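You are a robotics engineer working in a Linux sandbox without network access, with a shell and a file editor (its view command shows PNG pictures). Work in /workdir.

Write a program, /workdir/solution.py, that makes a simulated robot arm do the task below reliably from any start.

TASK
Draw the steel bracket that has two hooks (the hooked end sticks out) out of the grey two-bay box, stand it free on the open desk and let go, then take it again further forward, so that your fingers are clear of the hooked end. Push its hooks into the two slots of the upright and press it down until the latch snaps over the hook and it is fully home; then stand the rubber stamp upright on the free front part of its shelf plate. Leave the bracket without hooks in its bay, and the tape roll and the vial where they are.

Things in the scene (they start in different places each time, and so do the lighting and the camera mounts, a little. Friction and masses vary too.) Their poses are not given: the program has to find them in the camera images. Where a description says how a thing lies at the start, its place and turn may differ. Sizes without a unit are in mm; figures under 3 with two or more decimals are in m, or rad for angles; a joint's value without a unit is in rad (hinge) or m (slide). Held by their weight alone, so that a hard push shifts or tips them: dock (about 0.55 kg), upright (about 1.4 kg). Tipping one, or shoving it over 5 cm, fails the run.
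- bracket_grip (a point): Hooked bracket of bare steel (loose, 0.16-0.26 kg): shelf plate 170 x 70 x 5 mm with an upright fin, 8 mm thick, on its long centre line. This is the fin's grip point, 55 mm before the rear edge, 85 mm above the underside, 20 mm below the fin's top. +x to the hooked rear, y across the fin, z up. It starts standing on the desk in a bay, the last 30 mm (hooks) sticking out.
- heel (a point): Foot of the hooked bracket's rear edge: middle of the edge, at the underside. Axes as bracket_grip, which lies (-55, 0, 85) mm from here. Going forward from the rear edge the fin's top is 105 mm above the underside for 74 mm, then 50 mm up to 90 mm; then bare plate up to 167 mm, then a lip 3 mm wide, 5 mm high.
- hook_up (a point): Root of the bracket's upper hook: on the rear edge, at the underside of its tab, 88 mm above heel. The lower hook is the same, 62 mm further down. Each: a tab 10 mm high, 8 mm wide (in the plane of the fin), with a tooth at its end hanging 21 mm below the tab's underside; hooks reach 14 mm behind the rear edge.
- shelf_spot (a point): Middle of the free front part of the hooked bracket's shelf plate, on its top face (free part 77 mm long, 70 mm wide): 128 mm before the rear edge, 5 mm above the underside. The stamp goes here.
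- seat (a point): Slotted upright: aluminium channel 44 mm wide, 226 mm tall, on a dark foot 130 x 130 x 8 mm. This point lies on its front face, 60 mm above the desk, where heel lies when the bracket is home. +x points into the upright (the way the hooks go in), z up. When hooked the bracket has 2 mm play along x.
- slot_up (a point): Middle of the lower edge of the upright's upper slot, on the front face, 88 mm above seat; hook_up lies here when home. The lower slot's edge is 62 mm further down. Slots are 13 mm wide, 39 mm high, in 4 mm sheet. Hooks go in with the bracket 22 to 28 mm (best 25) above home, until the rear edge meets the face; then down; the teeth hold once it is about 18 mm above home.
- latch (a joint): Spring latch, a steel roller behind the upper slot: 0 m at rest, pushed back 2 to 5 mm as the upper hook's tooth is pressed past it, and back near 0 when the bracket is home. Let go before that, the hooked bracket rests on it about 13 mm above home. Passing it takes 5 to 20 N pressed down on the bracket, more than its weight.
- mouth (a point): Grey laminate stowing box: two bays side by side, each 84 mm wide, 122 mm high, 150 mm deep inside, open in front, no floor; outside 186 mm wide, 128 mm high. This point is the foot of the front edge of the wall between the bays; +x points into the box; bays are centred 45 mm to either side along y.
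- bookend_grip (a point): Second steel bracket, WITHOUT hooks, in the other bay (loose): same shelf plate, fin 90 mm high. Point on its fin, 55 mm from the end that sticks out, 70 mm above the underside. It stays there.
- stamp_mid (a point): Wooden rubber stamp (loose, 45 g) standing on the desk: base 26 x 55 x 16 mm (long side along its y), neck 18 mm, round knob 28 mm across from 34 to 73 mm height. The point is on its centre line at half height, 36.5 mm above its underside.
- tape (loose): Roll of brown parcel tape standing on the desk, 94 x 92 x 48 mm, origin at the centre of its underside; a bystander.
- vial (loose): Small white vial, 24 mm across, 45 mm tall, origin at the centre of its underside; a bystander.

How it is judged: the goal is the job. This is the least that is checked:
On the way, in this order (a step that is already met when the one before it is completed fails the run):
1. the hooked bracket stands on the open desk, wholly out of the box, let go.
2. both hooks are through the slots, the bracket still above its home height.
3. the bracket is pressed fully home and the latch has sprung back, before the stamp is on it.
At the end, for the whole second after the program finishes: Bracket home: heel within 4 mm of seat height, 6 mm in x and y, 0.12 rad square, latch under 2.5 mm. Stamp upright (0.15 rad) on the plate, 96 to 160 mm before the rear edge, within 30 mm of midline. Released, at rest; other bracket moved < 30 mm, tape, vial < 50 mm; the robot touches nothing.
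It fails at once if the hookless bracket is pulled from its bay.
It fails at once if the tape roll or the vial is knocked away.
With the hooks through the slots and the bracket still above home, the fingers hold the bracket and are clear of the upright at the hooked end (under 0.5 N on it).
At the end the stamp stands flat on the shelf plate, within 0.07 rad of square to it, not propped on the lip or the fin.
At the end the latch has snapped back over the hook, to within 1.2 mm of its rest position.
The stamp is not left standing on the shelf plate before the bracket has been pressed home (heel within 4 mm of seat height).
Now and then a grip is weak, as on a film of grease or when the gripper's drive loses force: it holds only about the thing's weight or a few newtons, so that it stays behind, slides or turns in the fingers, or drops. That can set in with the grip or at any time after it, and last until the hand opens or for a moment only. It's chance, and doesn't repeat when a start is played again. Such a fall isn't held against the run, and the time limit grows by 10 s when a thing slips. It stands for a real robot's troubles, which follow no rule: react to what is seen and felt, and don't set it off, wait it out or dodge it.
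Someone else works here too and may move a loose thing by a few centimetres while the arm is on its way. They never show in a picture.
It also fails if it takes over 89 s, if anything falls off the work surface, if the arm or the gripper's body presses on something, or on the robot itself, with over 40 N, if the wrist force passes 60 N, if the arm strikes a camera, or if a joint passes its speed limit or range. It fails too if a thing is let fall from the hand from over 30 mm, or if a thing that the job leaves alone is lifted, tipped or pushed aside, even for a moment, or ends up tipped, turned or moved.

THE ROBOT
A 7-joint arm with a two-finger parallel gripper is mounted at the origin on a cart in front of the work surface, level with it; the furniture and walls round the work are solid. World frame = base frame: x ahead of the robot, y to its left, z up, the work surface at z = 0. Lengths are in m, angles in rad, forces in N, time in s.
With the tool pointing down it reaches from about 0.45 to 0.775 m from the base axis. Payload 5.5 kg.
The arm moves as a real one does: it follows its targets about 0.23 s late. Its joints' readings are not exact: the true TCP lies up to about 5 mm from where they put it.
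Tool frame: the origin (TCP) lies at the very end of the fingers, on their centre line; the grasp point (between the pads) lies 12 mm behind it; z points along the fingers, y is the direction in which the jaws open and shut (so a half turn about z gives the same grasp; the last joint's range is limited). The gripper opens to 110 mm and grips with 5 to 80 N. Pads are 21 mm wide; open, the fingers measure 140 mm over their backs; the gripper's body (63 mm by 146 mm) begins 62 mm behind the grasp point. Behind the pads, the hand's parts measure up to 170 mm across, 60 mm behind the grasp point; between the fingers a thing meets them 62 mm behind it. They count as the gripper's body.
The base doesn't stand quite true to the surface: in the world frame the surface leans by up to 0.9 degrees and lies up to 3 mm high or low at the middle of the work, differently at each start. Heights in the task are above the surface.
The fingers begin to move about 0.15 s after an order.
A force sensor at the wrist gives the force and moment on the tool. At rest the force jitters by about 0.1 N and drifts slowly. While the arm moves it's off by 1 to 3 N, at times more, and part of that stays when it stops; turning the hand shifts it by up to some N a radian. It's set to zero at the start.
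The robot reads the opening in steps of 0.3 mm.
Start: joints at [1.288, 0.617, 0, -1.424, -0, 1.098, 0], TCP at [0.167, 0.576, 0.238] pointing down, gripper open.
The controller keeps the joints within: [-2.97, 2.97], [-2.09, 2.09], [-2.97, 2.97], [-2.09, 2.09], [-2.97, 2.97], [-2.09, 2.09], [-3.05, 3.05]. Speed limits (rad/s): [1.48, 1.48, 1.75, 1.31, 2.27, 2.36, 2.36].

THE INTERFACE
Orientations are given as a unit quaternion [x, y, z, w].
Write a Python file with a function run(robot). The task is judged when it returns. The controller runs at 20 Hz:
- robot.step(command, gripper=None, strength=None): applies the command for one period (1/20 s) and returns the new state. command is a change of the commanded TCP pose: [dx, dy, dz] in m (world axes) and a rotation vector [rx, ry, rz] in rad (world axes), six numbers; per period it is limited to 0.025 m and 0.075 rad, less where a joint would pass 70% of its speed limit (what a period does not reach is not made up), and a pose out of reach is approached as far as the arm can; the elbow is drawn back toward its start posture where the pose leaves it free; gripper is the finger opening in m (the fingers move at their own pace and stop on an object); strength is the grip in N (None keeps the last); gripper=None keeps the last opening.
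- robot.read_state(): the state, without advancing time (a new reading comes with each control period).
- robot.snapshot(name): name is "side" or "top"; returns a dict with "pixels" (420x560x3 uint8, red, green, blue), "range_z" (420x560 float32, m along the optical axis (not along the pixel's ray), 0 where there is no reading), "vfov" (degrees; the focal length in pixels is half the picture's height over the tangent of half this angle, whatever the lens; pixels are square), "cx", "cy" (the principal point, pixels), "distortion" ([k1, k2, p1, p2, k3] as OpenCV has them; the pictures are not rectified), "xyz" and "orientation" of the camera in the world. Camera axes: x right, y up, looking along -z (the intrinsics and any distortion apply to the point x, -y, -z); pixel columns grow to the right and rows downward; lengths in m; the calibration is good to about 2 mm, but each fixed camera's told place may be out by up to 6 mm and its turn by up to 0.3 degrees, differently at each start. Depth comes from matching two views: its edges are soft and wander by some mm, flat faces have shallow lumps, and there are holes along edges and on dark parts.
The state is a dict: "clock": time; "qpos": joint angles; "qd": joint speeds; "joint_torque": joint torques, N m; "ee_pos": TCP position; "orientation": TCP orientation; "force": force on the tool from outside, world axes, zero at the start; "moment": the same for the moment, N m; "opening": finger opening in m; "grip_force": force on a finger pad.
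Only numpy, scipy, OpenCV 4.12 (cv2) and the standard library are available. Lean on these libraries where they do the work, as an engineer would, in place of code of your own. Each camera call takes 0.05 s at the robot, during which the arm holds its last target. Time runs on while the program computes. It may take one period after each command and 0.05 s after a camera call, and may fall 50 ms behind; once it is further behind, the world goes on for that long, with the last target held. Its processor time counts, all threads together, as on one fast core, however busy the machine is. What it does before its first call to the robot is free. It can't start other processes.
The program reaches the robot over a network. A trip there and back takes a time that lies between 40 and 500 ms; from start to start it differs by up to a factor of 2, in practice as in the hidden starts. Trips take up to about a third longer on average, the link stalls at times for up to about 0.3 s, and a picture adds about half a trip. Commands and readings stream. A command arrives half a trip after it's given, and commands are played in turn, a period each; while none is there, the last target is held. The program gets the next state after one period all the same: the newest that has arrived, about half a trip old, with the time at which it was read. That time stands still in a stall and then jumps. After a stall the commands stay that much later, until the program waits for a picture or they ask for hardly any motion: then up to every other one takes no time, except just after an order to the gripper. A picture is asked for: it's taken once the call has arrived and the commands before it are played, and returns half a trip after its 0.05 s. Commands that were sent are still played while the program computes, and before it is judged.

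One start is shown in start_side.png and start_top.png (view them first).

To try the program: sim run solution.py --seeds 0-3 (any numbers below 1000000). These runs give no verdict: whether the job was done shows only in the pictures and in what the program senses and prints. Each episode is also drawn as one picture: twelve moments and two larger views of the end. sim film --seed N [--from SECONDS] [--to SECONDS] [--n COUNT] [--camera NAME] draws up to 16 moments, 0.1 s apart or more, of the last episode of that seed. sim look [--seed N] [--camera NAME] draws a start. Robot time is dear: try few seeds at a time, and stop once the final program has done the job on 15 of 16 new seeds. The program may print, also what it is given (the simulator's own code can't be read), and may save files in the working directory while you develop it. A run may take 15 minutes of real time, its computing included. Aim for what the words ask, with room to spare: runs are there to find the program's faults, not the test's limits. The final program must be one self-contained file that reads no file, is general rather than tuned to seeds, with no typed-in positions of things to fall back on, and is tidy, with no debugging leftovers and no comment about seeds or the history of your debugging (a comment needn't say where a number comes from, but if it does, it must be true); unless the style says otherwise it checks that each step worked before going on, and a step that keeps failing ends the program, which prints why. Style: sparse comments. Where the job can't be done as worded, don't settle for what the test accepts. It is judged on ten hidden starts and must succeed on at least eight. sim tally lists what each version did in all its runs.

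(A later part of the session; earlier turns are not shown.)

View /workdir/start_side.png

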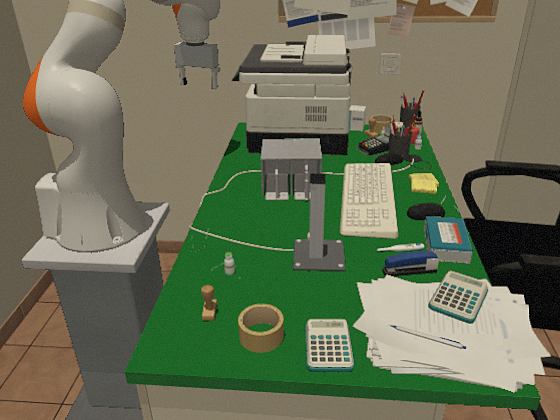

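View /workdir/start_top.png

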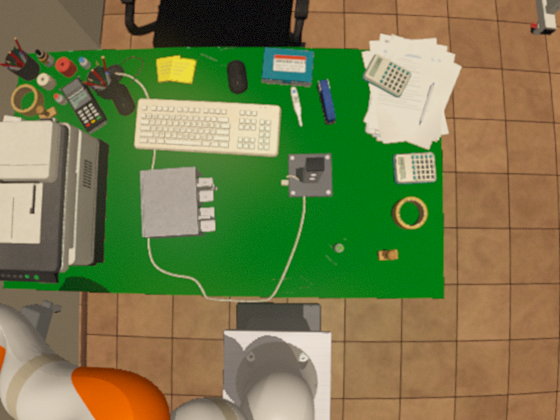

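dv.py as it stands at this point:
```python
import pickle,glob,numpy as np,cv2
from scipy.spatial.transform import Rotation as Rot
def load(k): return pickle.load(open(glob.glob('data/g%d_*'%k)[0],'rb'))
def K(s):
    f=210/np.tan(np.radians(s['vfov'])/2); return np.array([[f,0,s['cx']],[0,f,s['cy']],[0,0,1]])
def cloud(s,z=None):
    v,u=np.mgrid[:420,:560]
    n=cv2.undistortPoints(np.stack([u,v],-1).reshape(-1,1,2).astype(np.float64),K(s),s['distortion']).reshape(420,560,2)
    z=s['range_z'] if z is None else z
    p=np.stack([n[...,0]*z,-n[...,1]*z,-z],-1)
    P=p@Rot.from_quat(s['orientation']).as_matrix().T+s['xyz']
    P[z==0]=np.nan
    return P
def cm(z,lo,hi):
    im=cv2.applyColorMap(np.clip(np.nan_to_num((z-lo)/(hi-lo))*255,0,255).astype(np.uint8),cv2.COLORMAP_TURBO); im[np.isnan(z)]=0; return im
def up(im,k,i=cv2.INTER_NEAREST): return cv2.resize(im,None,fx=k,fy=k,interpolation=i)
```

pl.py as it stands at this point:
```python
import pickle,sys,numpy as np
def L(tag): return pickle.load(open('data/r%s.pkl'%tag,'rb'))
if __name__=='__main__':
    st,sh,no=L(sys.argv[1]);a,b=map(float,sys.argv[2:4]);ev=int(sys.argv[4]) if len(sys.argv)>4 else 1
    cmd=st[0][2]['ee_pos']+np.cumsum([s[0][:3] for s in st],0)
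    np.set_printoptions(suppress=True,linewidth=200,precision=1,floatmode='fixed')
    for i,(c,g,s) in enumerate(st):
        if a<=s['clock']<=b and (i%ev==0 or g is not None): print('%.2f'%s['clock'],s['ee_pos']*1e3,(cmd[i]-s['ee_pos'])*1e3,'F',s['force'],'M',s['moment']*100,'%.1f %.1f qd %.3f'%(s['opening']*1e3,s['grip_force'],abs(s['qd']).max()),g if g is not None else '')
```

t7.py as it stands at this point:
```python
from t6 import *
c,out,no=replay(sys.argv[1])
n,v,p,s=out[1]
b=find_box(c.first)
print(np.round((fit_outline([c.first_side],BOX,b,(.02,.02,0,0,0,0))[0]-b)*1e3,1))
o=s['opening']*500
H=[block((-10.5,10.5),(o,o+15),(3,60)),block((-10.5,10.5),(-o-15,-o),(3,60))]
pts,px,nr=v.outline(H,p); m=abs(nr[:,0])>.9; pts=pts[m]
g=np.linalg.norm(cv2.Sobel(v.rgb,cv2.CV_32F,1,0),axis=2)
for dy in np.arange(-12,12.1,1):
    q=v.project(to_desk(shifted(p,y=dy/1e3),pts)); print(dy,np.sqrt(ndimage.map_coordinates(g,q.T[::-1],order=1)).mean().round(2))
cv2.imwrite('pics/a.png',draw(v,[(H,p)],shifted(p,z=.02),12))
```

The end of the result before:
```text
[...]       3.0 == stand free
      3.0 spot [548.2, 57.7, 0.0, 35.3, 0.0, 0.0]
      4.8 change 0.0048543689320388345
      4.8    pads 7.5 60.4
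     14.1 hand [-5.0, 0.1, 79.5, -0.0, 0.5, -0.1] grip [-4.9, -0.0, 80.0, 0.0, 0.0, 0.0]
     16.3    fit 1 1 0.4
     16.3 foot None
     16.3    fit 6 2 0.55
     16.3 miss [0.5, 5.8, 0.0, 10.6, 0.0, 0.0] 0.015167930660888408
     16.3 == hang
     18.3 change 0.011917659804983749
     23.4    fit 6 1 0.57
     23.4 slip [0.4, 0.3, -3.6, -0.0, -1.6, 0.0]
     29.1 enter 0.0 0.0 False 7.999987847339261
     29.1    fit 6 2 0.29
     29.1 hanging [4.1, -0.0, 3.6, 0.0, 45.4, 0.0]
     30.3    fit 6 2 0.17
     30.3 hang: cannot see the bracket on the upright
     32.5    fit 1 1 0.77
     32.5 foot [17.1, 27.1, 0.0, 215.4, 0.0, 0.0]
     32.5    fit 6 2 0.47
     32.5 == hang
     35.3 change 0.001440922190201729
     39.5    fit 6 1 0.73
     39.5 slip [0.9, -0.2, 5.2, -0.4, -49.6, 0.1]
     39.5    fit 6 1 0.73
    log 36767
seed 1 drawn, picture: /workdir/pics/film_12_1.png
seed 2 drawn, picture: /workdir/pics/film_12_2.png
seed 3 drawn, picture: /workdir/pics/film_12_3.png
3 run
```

```bash
cd /workdir; cat > rp.py <<'E'
import sys,pickle,builtins
from src import *
import src
from dv import up
from pl import L
def draw(v,items,crop,k=6,w=45):
    im=up(v.rgb.astype(np.uint8)[...,::-1],k,cv2.INTER_CUBIC)
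    for sh,po in items:
        for q in v.outline(sh,po)[1]: cv2.circle(im,tuple(int(a) for a in (q+.5)*k),1,(0,0,255),-1)
    c=v.project(crop[None,:3])[0].astype(int)
    return im[(c[1]-w)*k:(c[1]+w)*k,(c[0]-w)*k:(c[0]+w)*k]
class RR:
    def __init__(s,sh): s.sh=list(sh)
    def snapshot(s,n): return s.sh.pop(0)[2]
    def read_state(s): return s.state
def replay(tag):
    st,sh,no=L(tag); r=RR(sh); c=Cameras(r); r.state=st[0][2]; arm=Arm(r,*c.world_to_desk())
    out=[]
    for n,i,x in r.sh:
        arm.state=st[i-1][2]; out.append((n,View([x],*c.frames[n]),arm.pose,arm.state))
    return c,out,no
def grid(ims,n,f='pics/a.png'):
    ims=ims+[ims[0]*0]*(-len(ims)%n)
    cv2.imwrite(f,np.vstack([np.hstack(ims[i:i+n]) for i in range(0,len(ims),n)]))
E
cat > t8.py <<'E'
from rp import *
ims=[]
for tag in sys.argv[1:]:
    c,out,no=replay(tag)
    print([(n,round(s['clock'],1)) for n,v,p,s in out])
    n,v,p,s=out[0];o=s['opening']*500
    H=[block((-10.5,10.5),(o,o+15),(3,60)),block((-10.5,10.5),(-o-15,-o),(3,60))]
    ims.append(draw(v,[(H,shifted(p,y=pad_offset(v,p,s['opening'])))],p,5,60))
    top=out[2][1]; bay=find_hooked_bay(c.first_top,c.box)
    b=find_bracket(top,c.box,bay,shifted(c.foot,*SEAT_ON_FOOT));f=fit_outline(top,FOOT,c.foot,FLAT)[0]
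    ims.append(draw(top,[(BRACKET,b),(FOOT,f)],(b+f)/2,5,60))
    sd=out[4][1]; ims.append(draw(sd,[(BRACKET,b),(FOOT,f)],(b+f)/2,5,60))
    print('side-top',np.round(relative(b,fit_outline(sd,BRACKET,b,IN_JAWS)[0])*1e3,1),np.round(relative(f,fit_outline(sd,FOOT,f,FLAT)[0])*1e3,1))
grid(ims,3)
E
python3 t8.py 40511 37000 36767; python3 pl.py 37000 26.5 35 2 | cut -c1-120
```

View /workdir/pics/a.png

```text
   fit 1 3 0.92
   fit 1 1 0.54
[('side', 4.7), ('side', 13.9), ('top', 15.9), ('top', 15.9), ('side', 15.9), ('side', 18.2), ('side', 23.2), ('side', 23.2), ('top', 31.1), ('top', 31.1), ('side', 31.1), ('side', 33.6), ('side', 38.9), ('side', 38.9), ('top', 46.8), ('top', 46.8), ('side', 46.8), ('side', 49.2), ('side', 54.5), ('side', 54.5), ('top', 62.2), ('top', 62.2), ('side', 62.2), ('side', 64.7), ('side', 69.9), ('side', 69.9)]
   pads 7.0 27.2
   bays [0.1389517  0.11110255]
   fit 6 2 0.56
side-top [ 3.1 -0.  -3.  -0.  -2.1  0. ] [-0.8 -1.   0.   5.9  0.   0. ]
   fit 1 3 0.98
   fit 1 1 0.6
[('side', 4.9), ('side', 14.7), ('top', 17.0), ('top', 17.0), ('side', 17.0), ('side', 19.8), ('side', 25.8), ('side', 40.5), ('side', 43.0), ('side', 49.0), ('side', 53.4)]
   pads 7.0 61.3
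   bays [0.10792949 0.12751146]
   fit 6 4 0.64
side-top [ 0.5  0.  -2.3  0.  15.5  0. ] [-0.1 -0.3  0.   4.   0.   0. ]
   fit 1 3 0.93
   fit 1 1 0.56
[('side', 4.8), ('side', 14.6), ('top', 16.3), ('top', 16.3), ('side', 16.3), ('side', 18.3), ('side', 23.4), ('side', 29.1), ('side', 30.3), ('top', 32.5), ('top', 32.5), ('side', 32.5), ('side', 35.3), ('side', 39.5), ('side', 39.5)]
   pads 7.5 60.4
   bays [0.10922429 0.13182202]
   fit 6 2 0.55
side-top [ 0.2  0.  -2.3 -0.   5.8 -0. ] [-0.  22.6  0.   2.2  0.   0. ]
26.51 [ 558.3 -139.1  164.0] [ 3.1 -1.0  0.6] F [-0.5 -0.5 -2.0] M [-1.4  0.4  1.5] 7.6 79.9 qd 0.066 
26.61 [ 560.0 -139.3  164.3] [ 1.5 -0.8  0.3] F [-0.3 -0.5 -2.0] M [ 0.4 -0.8  1.5] 7.6 79.9 qd 0.041 
26.71 [ 560.9 -139.3  164.4] [ 0.6 -0.8  0.2] F [-0.6 -0.7 -1.9] M [-0.4  0.6  0.5] 7.6 79.9 qd 0.021 
26.81 [ 561.3 -139.4  164.5] [ 0.5 -0.8  0.1] F [-0.9 -0.9 -1.5] M [-0.3  0.8  0.9] 7.6 79.9 qd 0.009 
26.91 [ 561.5 -139.4  164.5] [ 1.0 -0.9  0.1] F [-0.8 -0.8 -1.6] M [-0.1  1.0  1.3] 7.6 79.9 qd 0.006 
27.01 [ 561.7 -139.4  164.5] [ 1.4 -1.0  0.1] F [-0.9 -0.5 -1.8] M [-0.1  1.9  0.5] 7.6 79.9 qd 0.012 
27.12 [ 562.2 -139.5  164.5] [ 1.6 -1.0  0.1] F [-0.9 -0.6 -1.9] M [-0.5  0.8  2.3] 7.6 79.9 qd 0.018 
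27.21 [ 562.8 -139.6  164.5] [ 1.8 -1.0  0.1] F [-0.4 -0.6 -1.9] M [0.1 1.8 0.6] 7.6 79.9 qd 0.021 
27.31 [ 563.4 -139.7  164.5] [ 1.9 -1.0  0.1] F [-0.8 -0.5 -1.7] M [-0.7  1.3  1.3] 7.6 79.9 qd 0.023 
27.42 [ 564.1 -139.8  164.5] [ 1.8 -1.0  0.1] F [-1.0 -0.4 -1.8] M [-0.2  1.4  1.2] 7.6 79.9 qd 0.024 
27.51 [ 564.8 -139.9  164.5] [ 1.9 -1.1  0.1] F [-0.8 -0.5 -1.6] M [-0.4  1.6  0.9] 7.6 79.9 qd 0.024 
27.61 [ 565.5 -140.0  164.5] [ 1.9 -1.1  0.1] F [-0.8 -0.8 -1.9] M [-0.6  1.2  1.0] 7.6 79.9 qd 0.025 
27.72 [ 566.2 -140.1  164.5] [ 1.8 -1.0  0.1] F [-0.5 -0.1 -1.5] M [-1.6  1.2  1.3] 7.6 79.9 qd 0.024 
27.82 [ 566.9 -140.2  164.6] [ 1.8 -1.0  0.1] F [-0.5 -0.5 -1.8] M [-0.9  1.2  0.8] 7.6 79.9 qd 0.024 
27.91 [ 567.5 -140.3  164.5] [ 1.9 -1.1  0.1] F [-0.6 -0.3 -1.5] M [-0.4  1.1  0.5] 7.6 79.9 qd 0.024 
28.02 [ 568.3 -140.4  164.6] [ 1.9 -1.0  0.1] F [-0.4 -0.3 -1.8] M [-0.6  2.1  1.2] 7.6 79.9 qd 0.025 
28.11 [ 568.9 -140.5  164.6] [ 2.2 -1.1  0.1] F [-0.5 -0.2 -1.6] M [-2.3  1.9  1.3] 7.6 79.9 qd 0.024 
28.22 [ 569.7 -140.7  164.6] [ 2.6 -1.2  0.1] F [-0.4 -0.5 -1.7] M [-0.4  1.6  1.4] 7.6 79.9 qd 0.027 
28.31 [ 570.5 -140.8  164.6] [ 3.0 -1.2  0.1] F [-0.7 -0.4 -1.8] M [-1.0  1.9  1.2] 7.6 79.9 qd 0.033 
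28.36 [ 570.9 -140.9  164.6] [ 3.7 -1.3  0.1] F [-0.5 -0.4 -1.5] M [0.1 2.2 0.9] 7.6 79.9 qd 0.036 
28.52 [ 572.6 -141.1  164.6] [ 2.9 -1.2  0.1] F [-0.0 -0.4 -1.9] M [-0.5  1.7  0.8] 7.6 79.9 qd 0.038 
28.61 [ 573.5 -141.3  164.6] [ 2.5 -1.1  0.1] F [-0.2 -0.3 -2.0] M [-0.9  1.5  1.4] 7.6 79.9 qd 0.034 
28.72 [ 574.5 -141.4  164.6] [ 2.0 -1.1  0.1] F [ 0.3 -0.7 -1.7] M [-0.8  1.4  0.8] 7.6 79.9 qd 0.031 
28.81 [ 575.2 -141.6  164.6] [ 1.8 -1.0  0.1] F [ 0.1 -0.5 -1.4] M [-0.6  1.0 -0.2] 7.6 79.9 qd 0.024 
28.92 [ 575.9 -141.7  164.6] [ 1.6 -1.0  0.1] F [-0.4 -0.2 -1.6] M [-0.2  1.4  0.7] 7.6 79.9 qd 0.021 
29.01 [ 576.4 -141.8  164.6] [ 1.6 -1.0  0.1] F [-0.2 -0.3 -1.7] M [-0.7  1.7  0.9] 7.6 79.9 qd 0.019 
29.11 [ 577.0 -141.8  164.6] [ 1.5 -1.0  0.1] F [-0.3 -0.5 -1.8] M [-0.3  1.7  1.3] 7.6 79.9 qd 0.018 
29.22 [ 577.5 -141.9  164.6] [ 1.5 -1.0  0.1] F [-0.4 -0.8 -1.5] M [-0.3  2.3  0.3] 7.6 79.9 qd 0.018 
29.31 [ 578.0 -142.0  164.6] [ 1.5 -1.0  0.1] F [-0.5 -0.5 -1.8] M [-0.4  1.5  1.3] 7.6 79.9 qd 0.018 
29.42 [ 578.5 -142.1  164.6] [ 1.5 -1.0  0.1] F [-0.9 -0.4 -1.6] M [ 1.4 12.2  0.2] 7.6 79.9 qd 0.018 
29.51 [ 578.8 -142.1  164.5] [-0.2 -0.7  0.1] F [-3.1  0.0 -1.0] M [11.1 68.0 -2.3] 7.6 79.9 qd 0.017 
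29.61 [ 579.1 -142.2  164.5] [-0.6 -0.6  0.1] F [-3.8 -0.2 -1.1] M [ 6.9 82.5 -2.7] 7.6 79.9 qd 0.019 
29.71 [ 579.4 -142.3  164.5] [-0.8 -0.6  0.2] F [-2.6 -0.4 -1.9] M [ 1.5 56.1 -2.1] 7.6 79.9 qd 0.011 
29.81 [ 579.1 -142.2  164.5] [-0.6 -0.6  0.1] F [-1.1 -0.5 -1.7] M [0.6 8.6 0.9] 7.6 79.9 qd 0.011 
29.91 [ 578.9 -142.2  164.6] [-0.9 -0.6  0.1] F [-0.8 -0.5 -1.9] M [0.0 1.5 1.7] 7.6 79.9 qd 0.007 
30.01 [ 578.8 -142.1  164.6] [-0.9 -0.6  0.1] F [-0.8 -0.5 -1.6] M [-0.9  0.5  1.7] 7.6 79.9 qd 0.009 
30.11 [ 578.5 -142.1  164.6] [-0.6 -0.7  0.1] F [-0.7 -0.6 -1.8] M [-1.0  1.3  1.0] 7.6 79.9 qd 0.011 
30.21 [ 578.2 -142.0  164.6] [-0.4 -0.7  0.1] F [-0.7 -0.3 -1.8] M [-0.2  1.8  0.5] 7.6 79.9 qd 0.006 
30.32 [ 578.1 -142.0  164.6] [-0.3 -0.7  0.1] F [-0.6 -0.4 -1.8] M [-0.5  1.9  1.1] 7.6 79.9 qd 0.002 
30.41 [ 578.0 -142.0  164.6] [-0.2 -0.7  0.1] F [-0.7 -0.4 -1.6] M [-1.0  1.6  0.4] 7.6 79.9 qd 0.001 
30.51 [ 578.0 -142.0  164.6] [-0.2 -0.7  0.1] F [-0.7 -0.4 -1.8] M [-0.2  1.4  1.8] 7.6 79.9 qd 0.001 
30.61 [ 578.0 -142.0  164.6] [-0.2 -0.7  0.1] F [-0.6 -0.4 -1.8] M [-0.3  1.6  1.2] 7.6 79.9 qd 0.001 
30.71 [ 578.0 -142.0  164.6] [-0.1 -0.7  0.1] F [-0.7 -0.4 -1.6] M [-1.5  1.9  0.9] 7.6 79.9 qd 0.001 
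30.81 [ 578.0 -142.0  164.6] [-0.1 -0.3  0.1] F [-0.6 -0.4 -1.7] M [-0.6  1.7  1.0] 7.6 79.9 qd 0.001 
30.91 [ 578.0 -141.9  164.6] [-0.0 -0.0  0.1] F [-0.7 -0.5 -1.7] M [-0.7  1.4  1.1] 7.6 79.9 qd 0.002 
31.01 [ 578.0 -141.8  164.6] [0.0 0.2 0.1] F [-0.7 -0.5 -1.6] M [-1.1  1.4  1.7] 7.6 79.9 qd 0.004 
31.12 [ 578.1 -141.5  164.6] [0.0 0.3 0.1] F [-0.5 -0.6 -1.7] M [-0.3  1.8  0.8] 7.6 79.9 qd 0.006 
31.22 [ 578.1 -141.1  164.6] [0.0 0.4 0.1] F [-0.6 -0.5 -1.8] M [-0.4  1.2  1.0] 7.6 79.9 qd 0.007 
31.31 [ 578.2 -140.8  164.6] [0.0 0.4 0.1] F [-0.5 -0.6 -1.6] M [-1.2  1.6  1.2] 7.6 79.9 qd 0.006 
31.41 [ 578.3 -140.4  164.6] [0.0 0.4 0.1] F [-0.5 -0.4 -1.7] M [-1.0  2.1  0.7] 7.6 79.9 qd 0.007 
31.51 [ 578.3 -140.0  164.6] [0.0 0.4 0.1] F [-0.4 -0.3 -1.8] M [-1.1  1.4  0.9] 7.6 79.9 qd 0.006 
31.62 [ 578.4 -139.6  164.6] [0.0 0.4 0.1] F [-0.5 -0.4 -1.9] M [-1.4  1.5  1.0] 7.6 79.9 qd 0.007 
31.71 [ 578.4 -139.2  164.6] [0.0 0.4 0.1] F [-0.4 -0.3 -1.7] M [-0.3  2.3  1.3] 7.6 79.9 qd 0.007 
31.82 [ 578.5 -138.8  164.6] [0.0 0.4 0.1] F [-0.2 -0.3 -1.8] M [-1.1  1.2  0.9] 7.6 79.9 qd 0.007 
31.92 [ 578.6 -138.4  164.6] [0.0 0.4 0.1] F [-0.4 -0.2 -1.9] M [-1.0  1.9  1.1] 7.6 79.9 qd 0.007 
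32.02 [ 578.6 -138.0  164.6] [0.0 0.4 0.1] F [-0.7 -0.1 -1.8] M [-1.5  1.9  0.3] 7.6 79.9 qd 0.007 
32.11 [ 578.7 -137.7  164.6] [0.0 0.5 0.1] F [-0.7 -1.3 -1.9] M [-26.1   7.1  -4.9] 7.6 79.9 qd 0.007 
32.21 [ 578.7 -137.4  164.6] [-0.0 -0.1  0.1] F [-1.2 -2.8 -1.9] M [-69.4  16.3 -15.9] 7.6 79.8 qd 0.007 
32.32 [ 578.8 -137.1  164.7] [-0.1 -0.4  0.1] F [-0.9 -2.8 -2.0] M [-73.6  14.7 -17.1] 7.6 79.8 qd 0.005 
32.41 [ 578.8 -137.0  164.7] [-0.1 -0.5  0.1] F [-1.0 -3.1 -1.9] M [-73.0  14.3 -16.7] 7.6 79.8 qd 0.001 
32.48 [ 578.8 -137.0  164.7] [-0.1 -0.5  0.1] F [-0.9 -3.0 -1.9] M [-70.5  12.9 -16.2] 7.6 79.8 qd 0.001 
32.61 [ 578.8 -137.0  164.7] [-0.3 -1.5  0.0] F [-1.0 -3.0 -1.9] M [-70.1  14.9 -15.8] 7.6 79.8 qd 0.001 
32.72 [ 578.8 -137.1  164.7] [-0.6 -3.4  0.0] F [-1.0 -2.9 -1.9] M [-68.3  14.5 -15.9] 7.6 79.8 qd 0.001 
32.81 [ 578.7 -137.3  164.7] [-0.8 -4.9 -0.0] F [-0.6 -1.0 -2.1] M [-22.7   6.2  -4.6] 7.6 79.9 qd 0.014 
32.92 [ 578.6 -138.4  164.6] [-0.7 -4.4  0.0] F [-0.9 -0.3 -1.9] M [0.5 2.2 0.9] 7.6 79.9 qd 0.024 
33.01 [ 578.4 -139.7  164.6] [-0.5 -3.0  0.0] F [-0.4 -0.5 -1.8] M [-1.1  2.4  1.7] 7.6 79.9 qd 0.025 
33.11 [ 578.2 -140.9  164.6] [-0.3 -1.8  0.0] F [-0.7 -0.4 -1.8] M [-1.8  1.9  1.5] 7.6 79.9 qd 0.016 
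33.22 [ 578.1 -141.6  164.6] [-0.2 -1.2  0.1] F [-0.6 -0.5 -2.0] M [-1.6  1.6  1.4] 7.6 79.9 qd 0.007 
33.31 [ 578.0 -141.8  164.6] [-0.2 -0.9  0.1] F [-0.7 -0.5 -1.8] M [-0.7  1.0  1.2] 7.6 79.9 qd 0.003 
33.42 [ 578.0 -141.9  164.6] [-0.2 -0.8  0.1] F [-0.6 -0.3 -1.8] M [1.6 1.0 1.7] 7.6 79.9 qd 0.002 
33.51 [ 578.0 -141.9  164.6] [-0.2 -0.8  0.1] F [-0.7 -0.0 -1.8] M [4.7 0.6 3.3] 7.6 79.9 qd 0.001 
33.62 [ 578.0 -142.0  164.6] [-0.2 -0.8  0.1] F [-0.7  0.1 -1.7] M [ 6.9 -0.1  3.8] 7.6 79.9 qd 0.001 
33.71 [ 578.0 -142.0  164.6] [-0.2 -1.0  0.1] F [-0.6  0.0 -1.7] M [ 7.1 -0.7  3.9] 7.6 79.9 qd 0.001 
33.81 [ 578.0 -142.0  164.6] [-0.3 -1.4  0.0] F [-0.5  0.1 -1.8] M [ 8.1 -0.3  3.5] 7.6 79.9 qd 0.001 
33.92 [ 578.0 -142.0  164.6] [-0.3 -1.7  0.0] F [-0.6  0.6 -1.8] M [19.5 -2.7  8.3] 7.6 79.9 qd 0.003 
34.01 [ 578.0 -142.1  164.6] [-0.3 -2.0  0.0] F [-0.3  2.0 -1.6] M [43.9 -5.2 16.2] 7.6 79.9 qd 0.005 
34.11 [ 577.9 -142.4  164.6] [0.0 0.2 0.1] F [-0.3  2.7 -1.4] M [55.1 -2.9 19.0] 7.6 79.9 qd 0.006 
34.21 [ 577.9 -142.5  164.6] [0.0 0.4 0.1] F [-0.5  1.8 -1.6] M [43.6 -1.2 17.3] 7.6 79.9 qd 0.004 
34.31 [ 578.0 -142.2  164.6] [-0.0  0.1  0.1] F [-0.4 -0.5 -2.0] M [-1.4  1.7  1.2] 7.6 79.9 qd 0.010 
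34.41 [ 578.0 -141.8  164.6] [-0.1 -0.5  0.1] F [-0.6 -0.2 -1.9] M [-0.5  1.5  1.1] 7.6 79.9 qd 0.006 
34.47 [ 578.1 -141.7  164.6] [-0.2 -1.1  0.1] F [-0.3 -0.3 -2.0] M [-0.7  1.6  0.6] 7.6 79.9 qd 0.004 
34.61 [ 578.1 -141.6  164.6] [-0.2 -1.2  0.1] F [-0.5 -0.3 -2.1] M [-0.2  1.4  0.6] 7.6 79.9 qd 0.002 
34.72 [ 578.0 -141.7  164.6] [-0.2 -1.0  0.1] F [-0.5 -0.5 -2.1] M [-1.0  2.1  0.5] 7.6 79.9 qd 0.003 
34.81 [ 578.0 -141.8  164.6] [-0.2 -0.9  0.1] F [-0.4 -0.5 -2.0] M [-0.8  1.3  1.3] 7.6 79.9 qd 0.002 
34.92 [ 578.0 -141.9  164.6] [-0.2 -0.8  0.1] F [-0.6 -0.4 -2.0] M [-1.8  2.1  1.0] 7.6 79.9 qd 0.001
```

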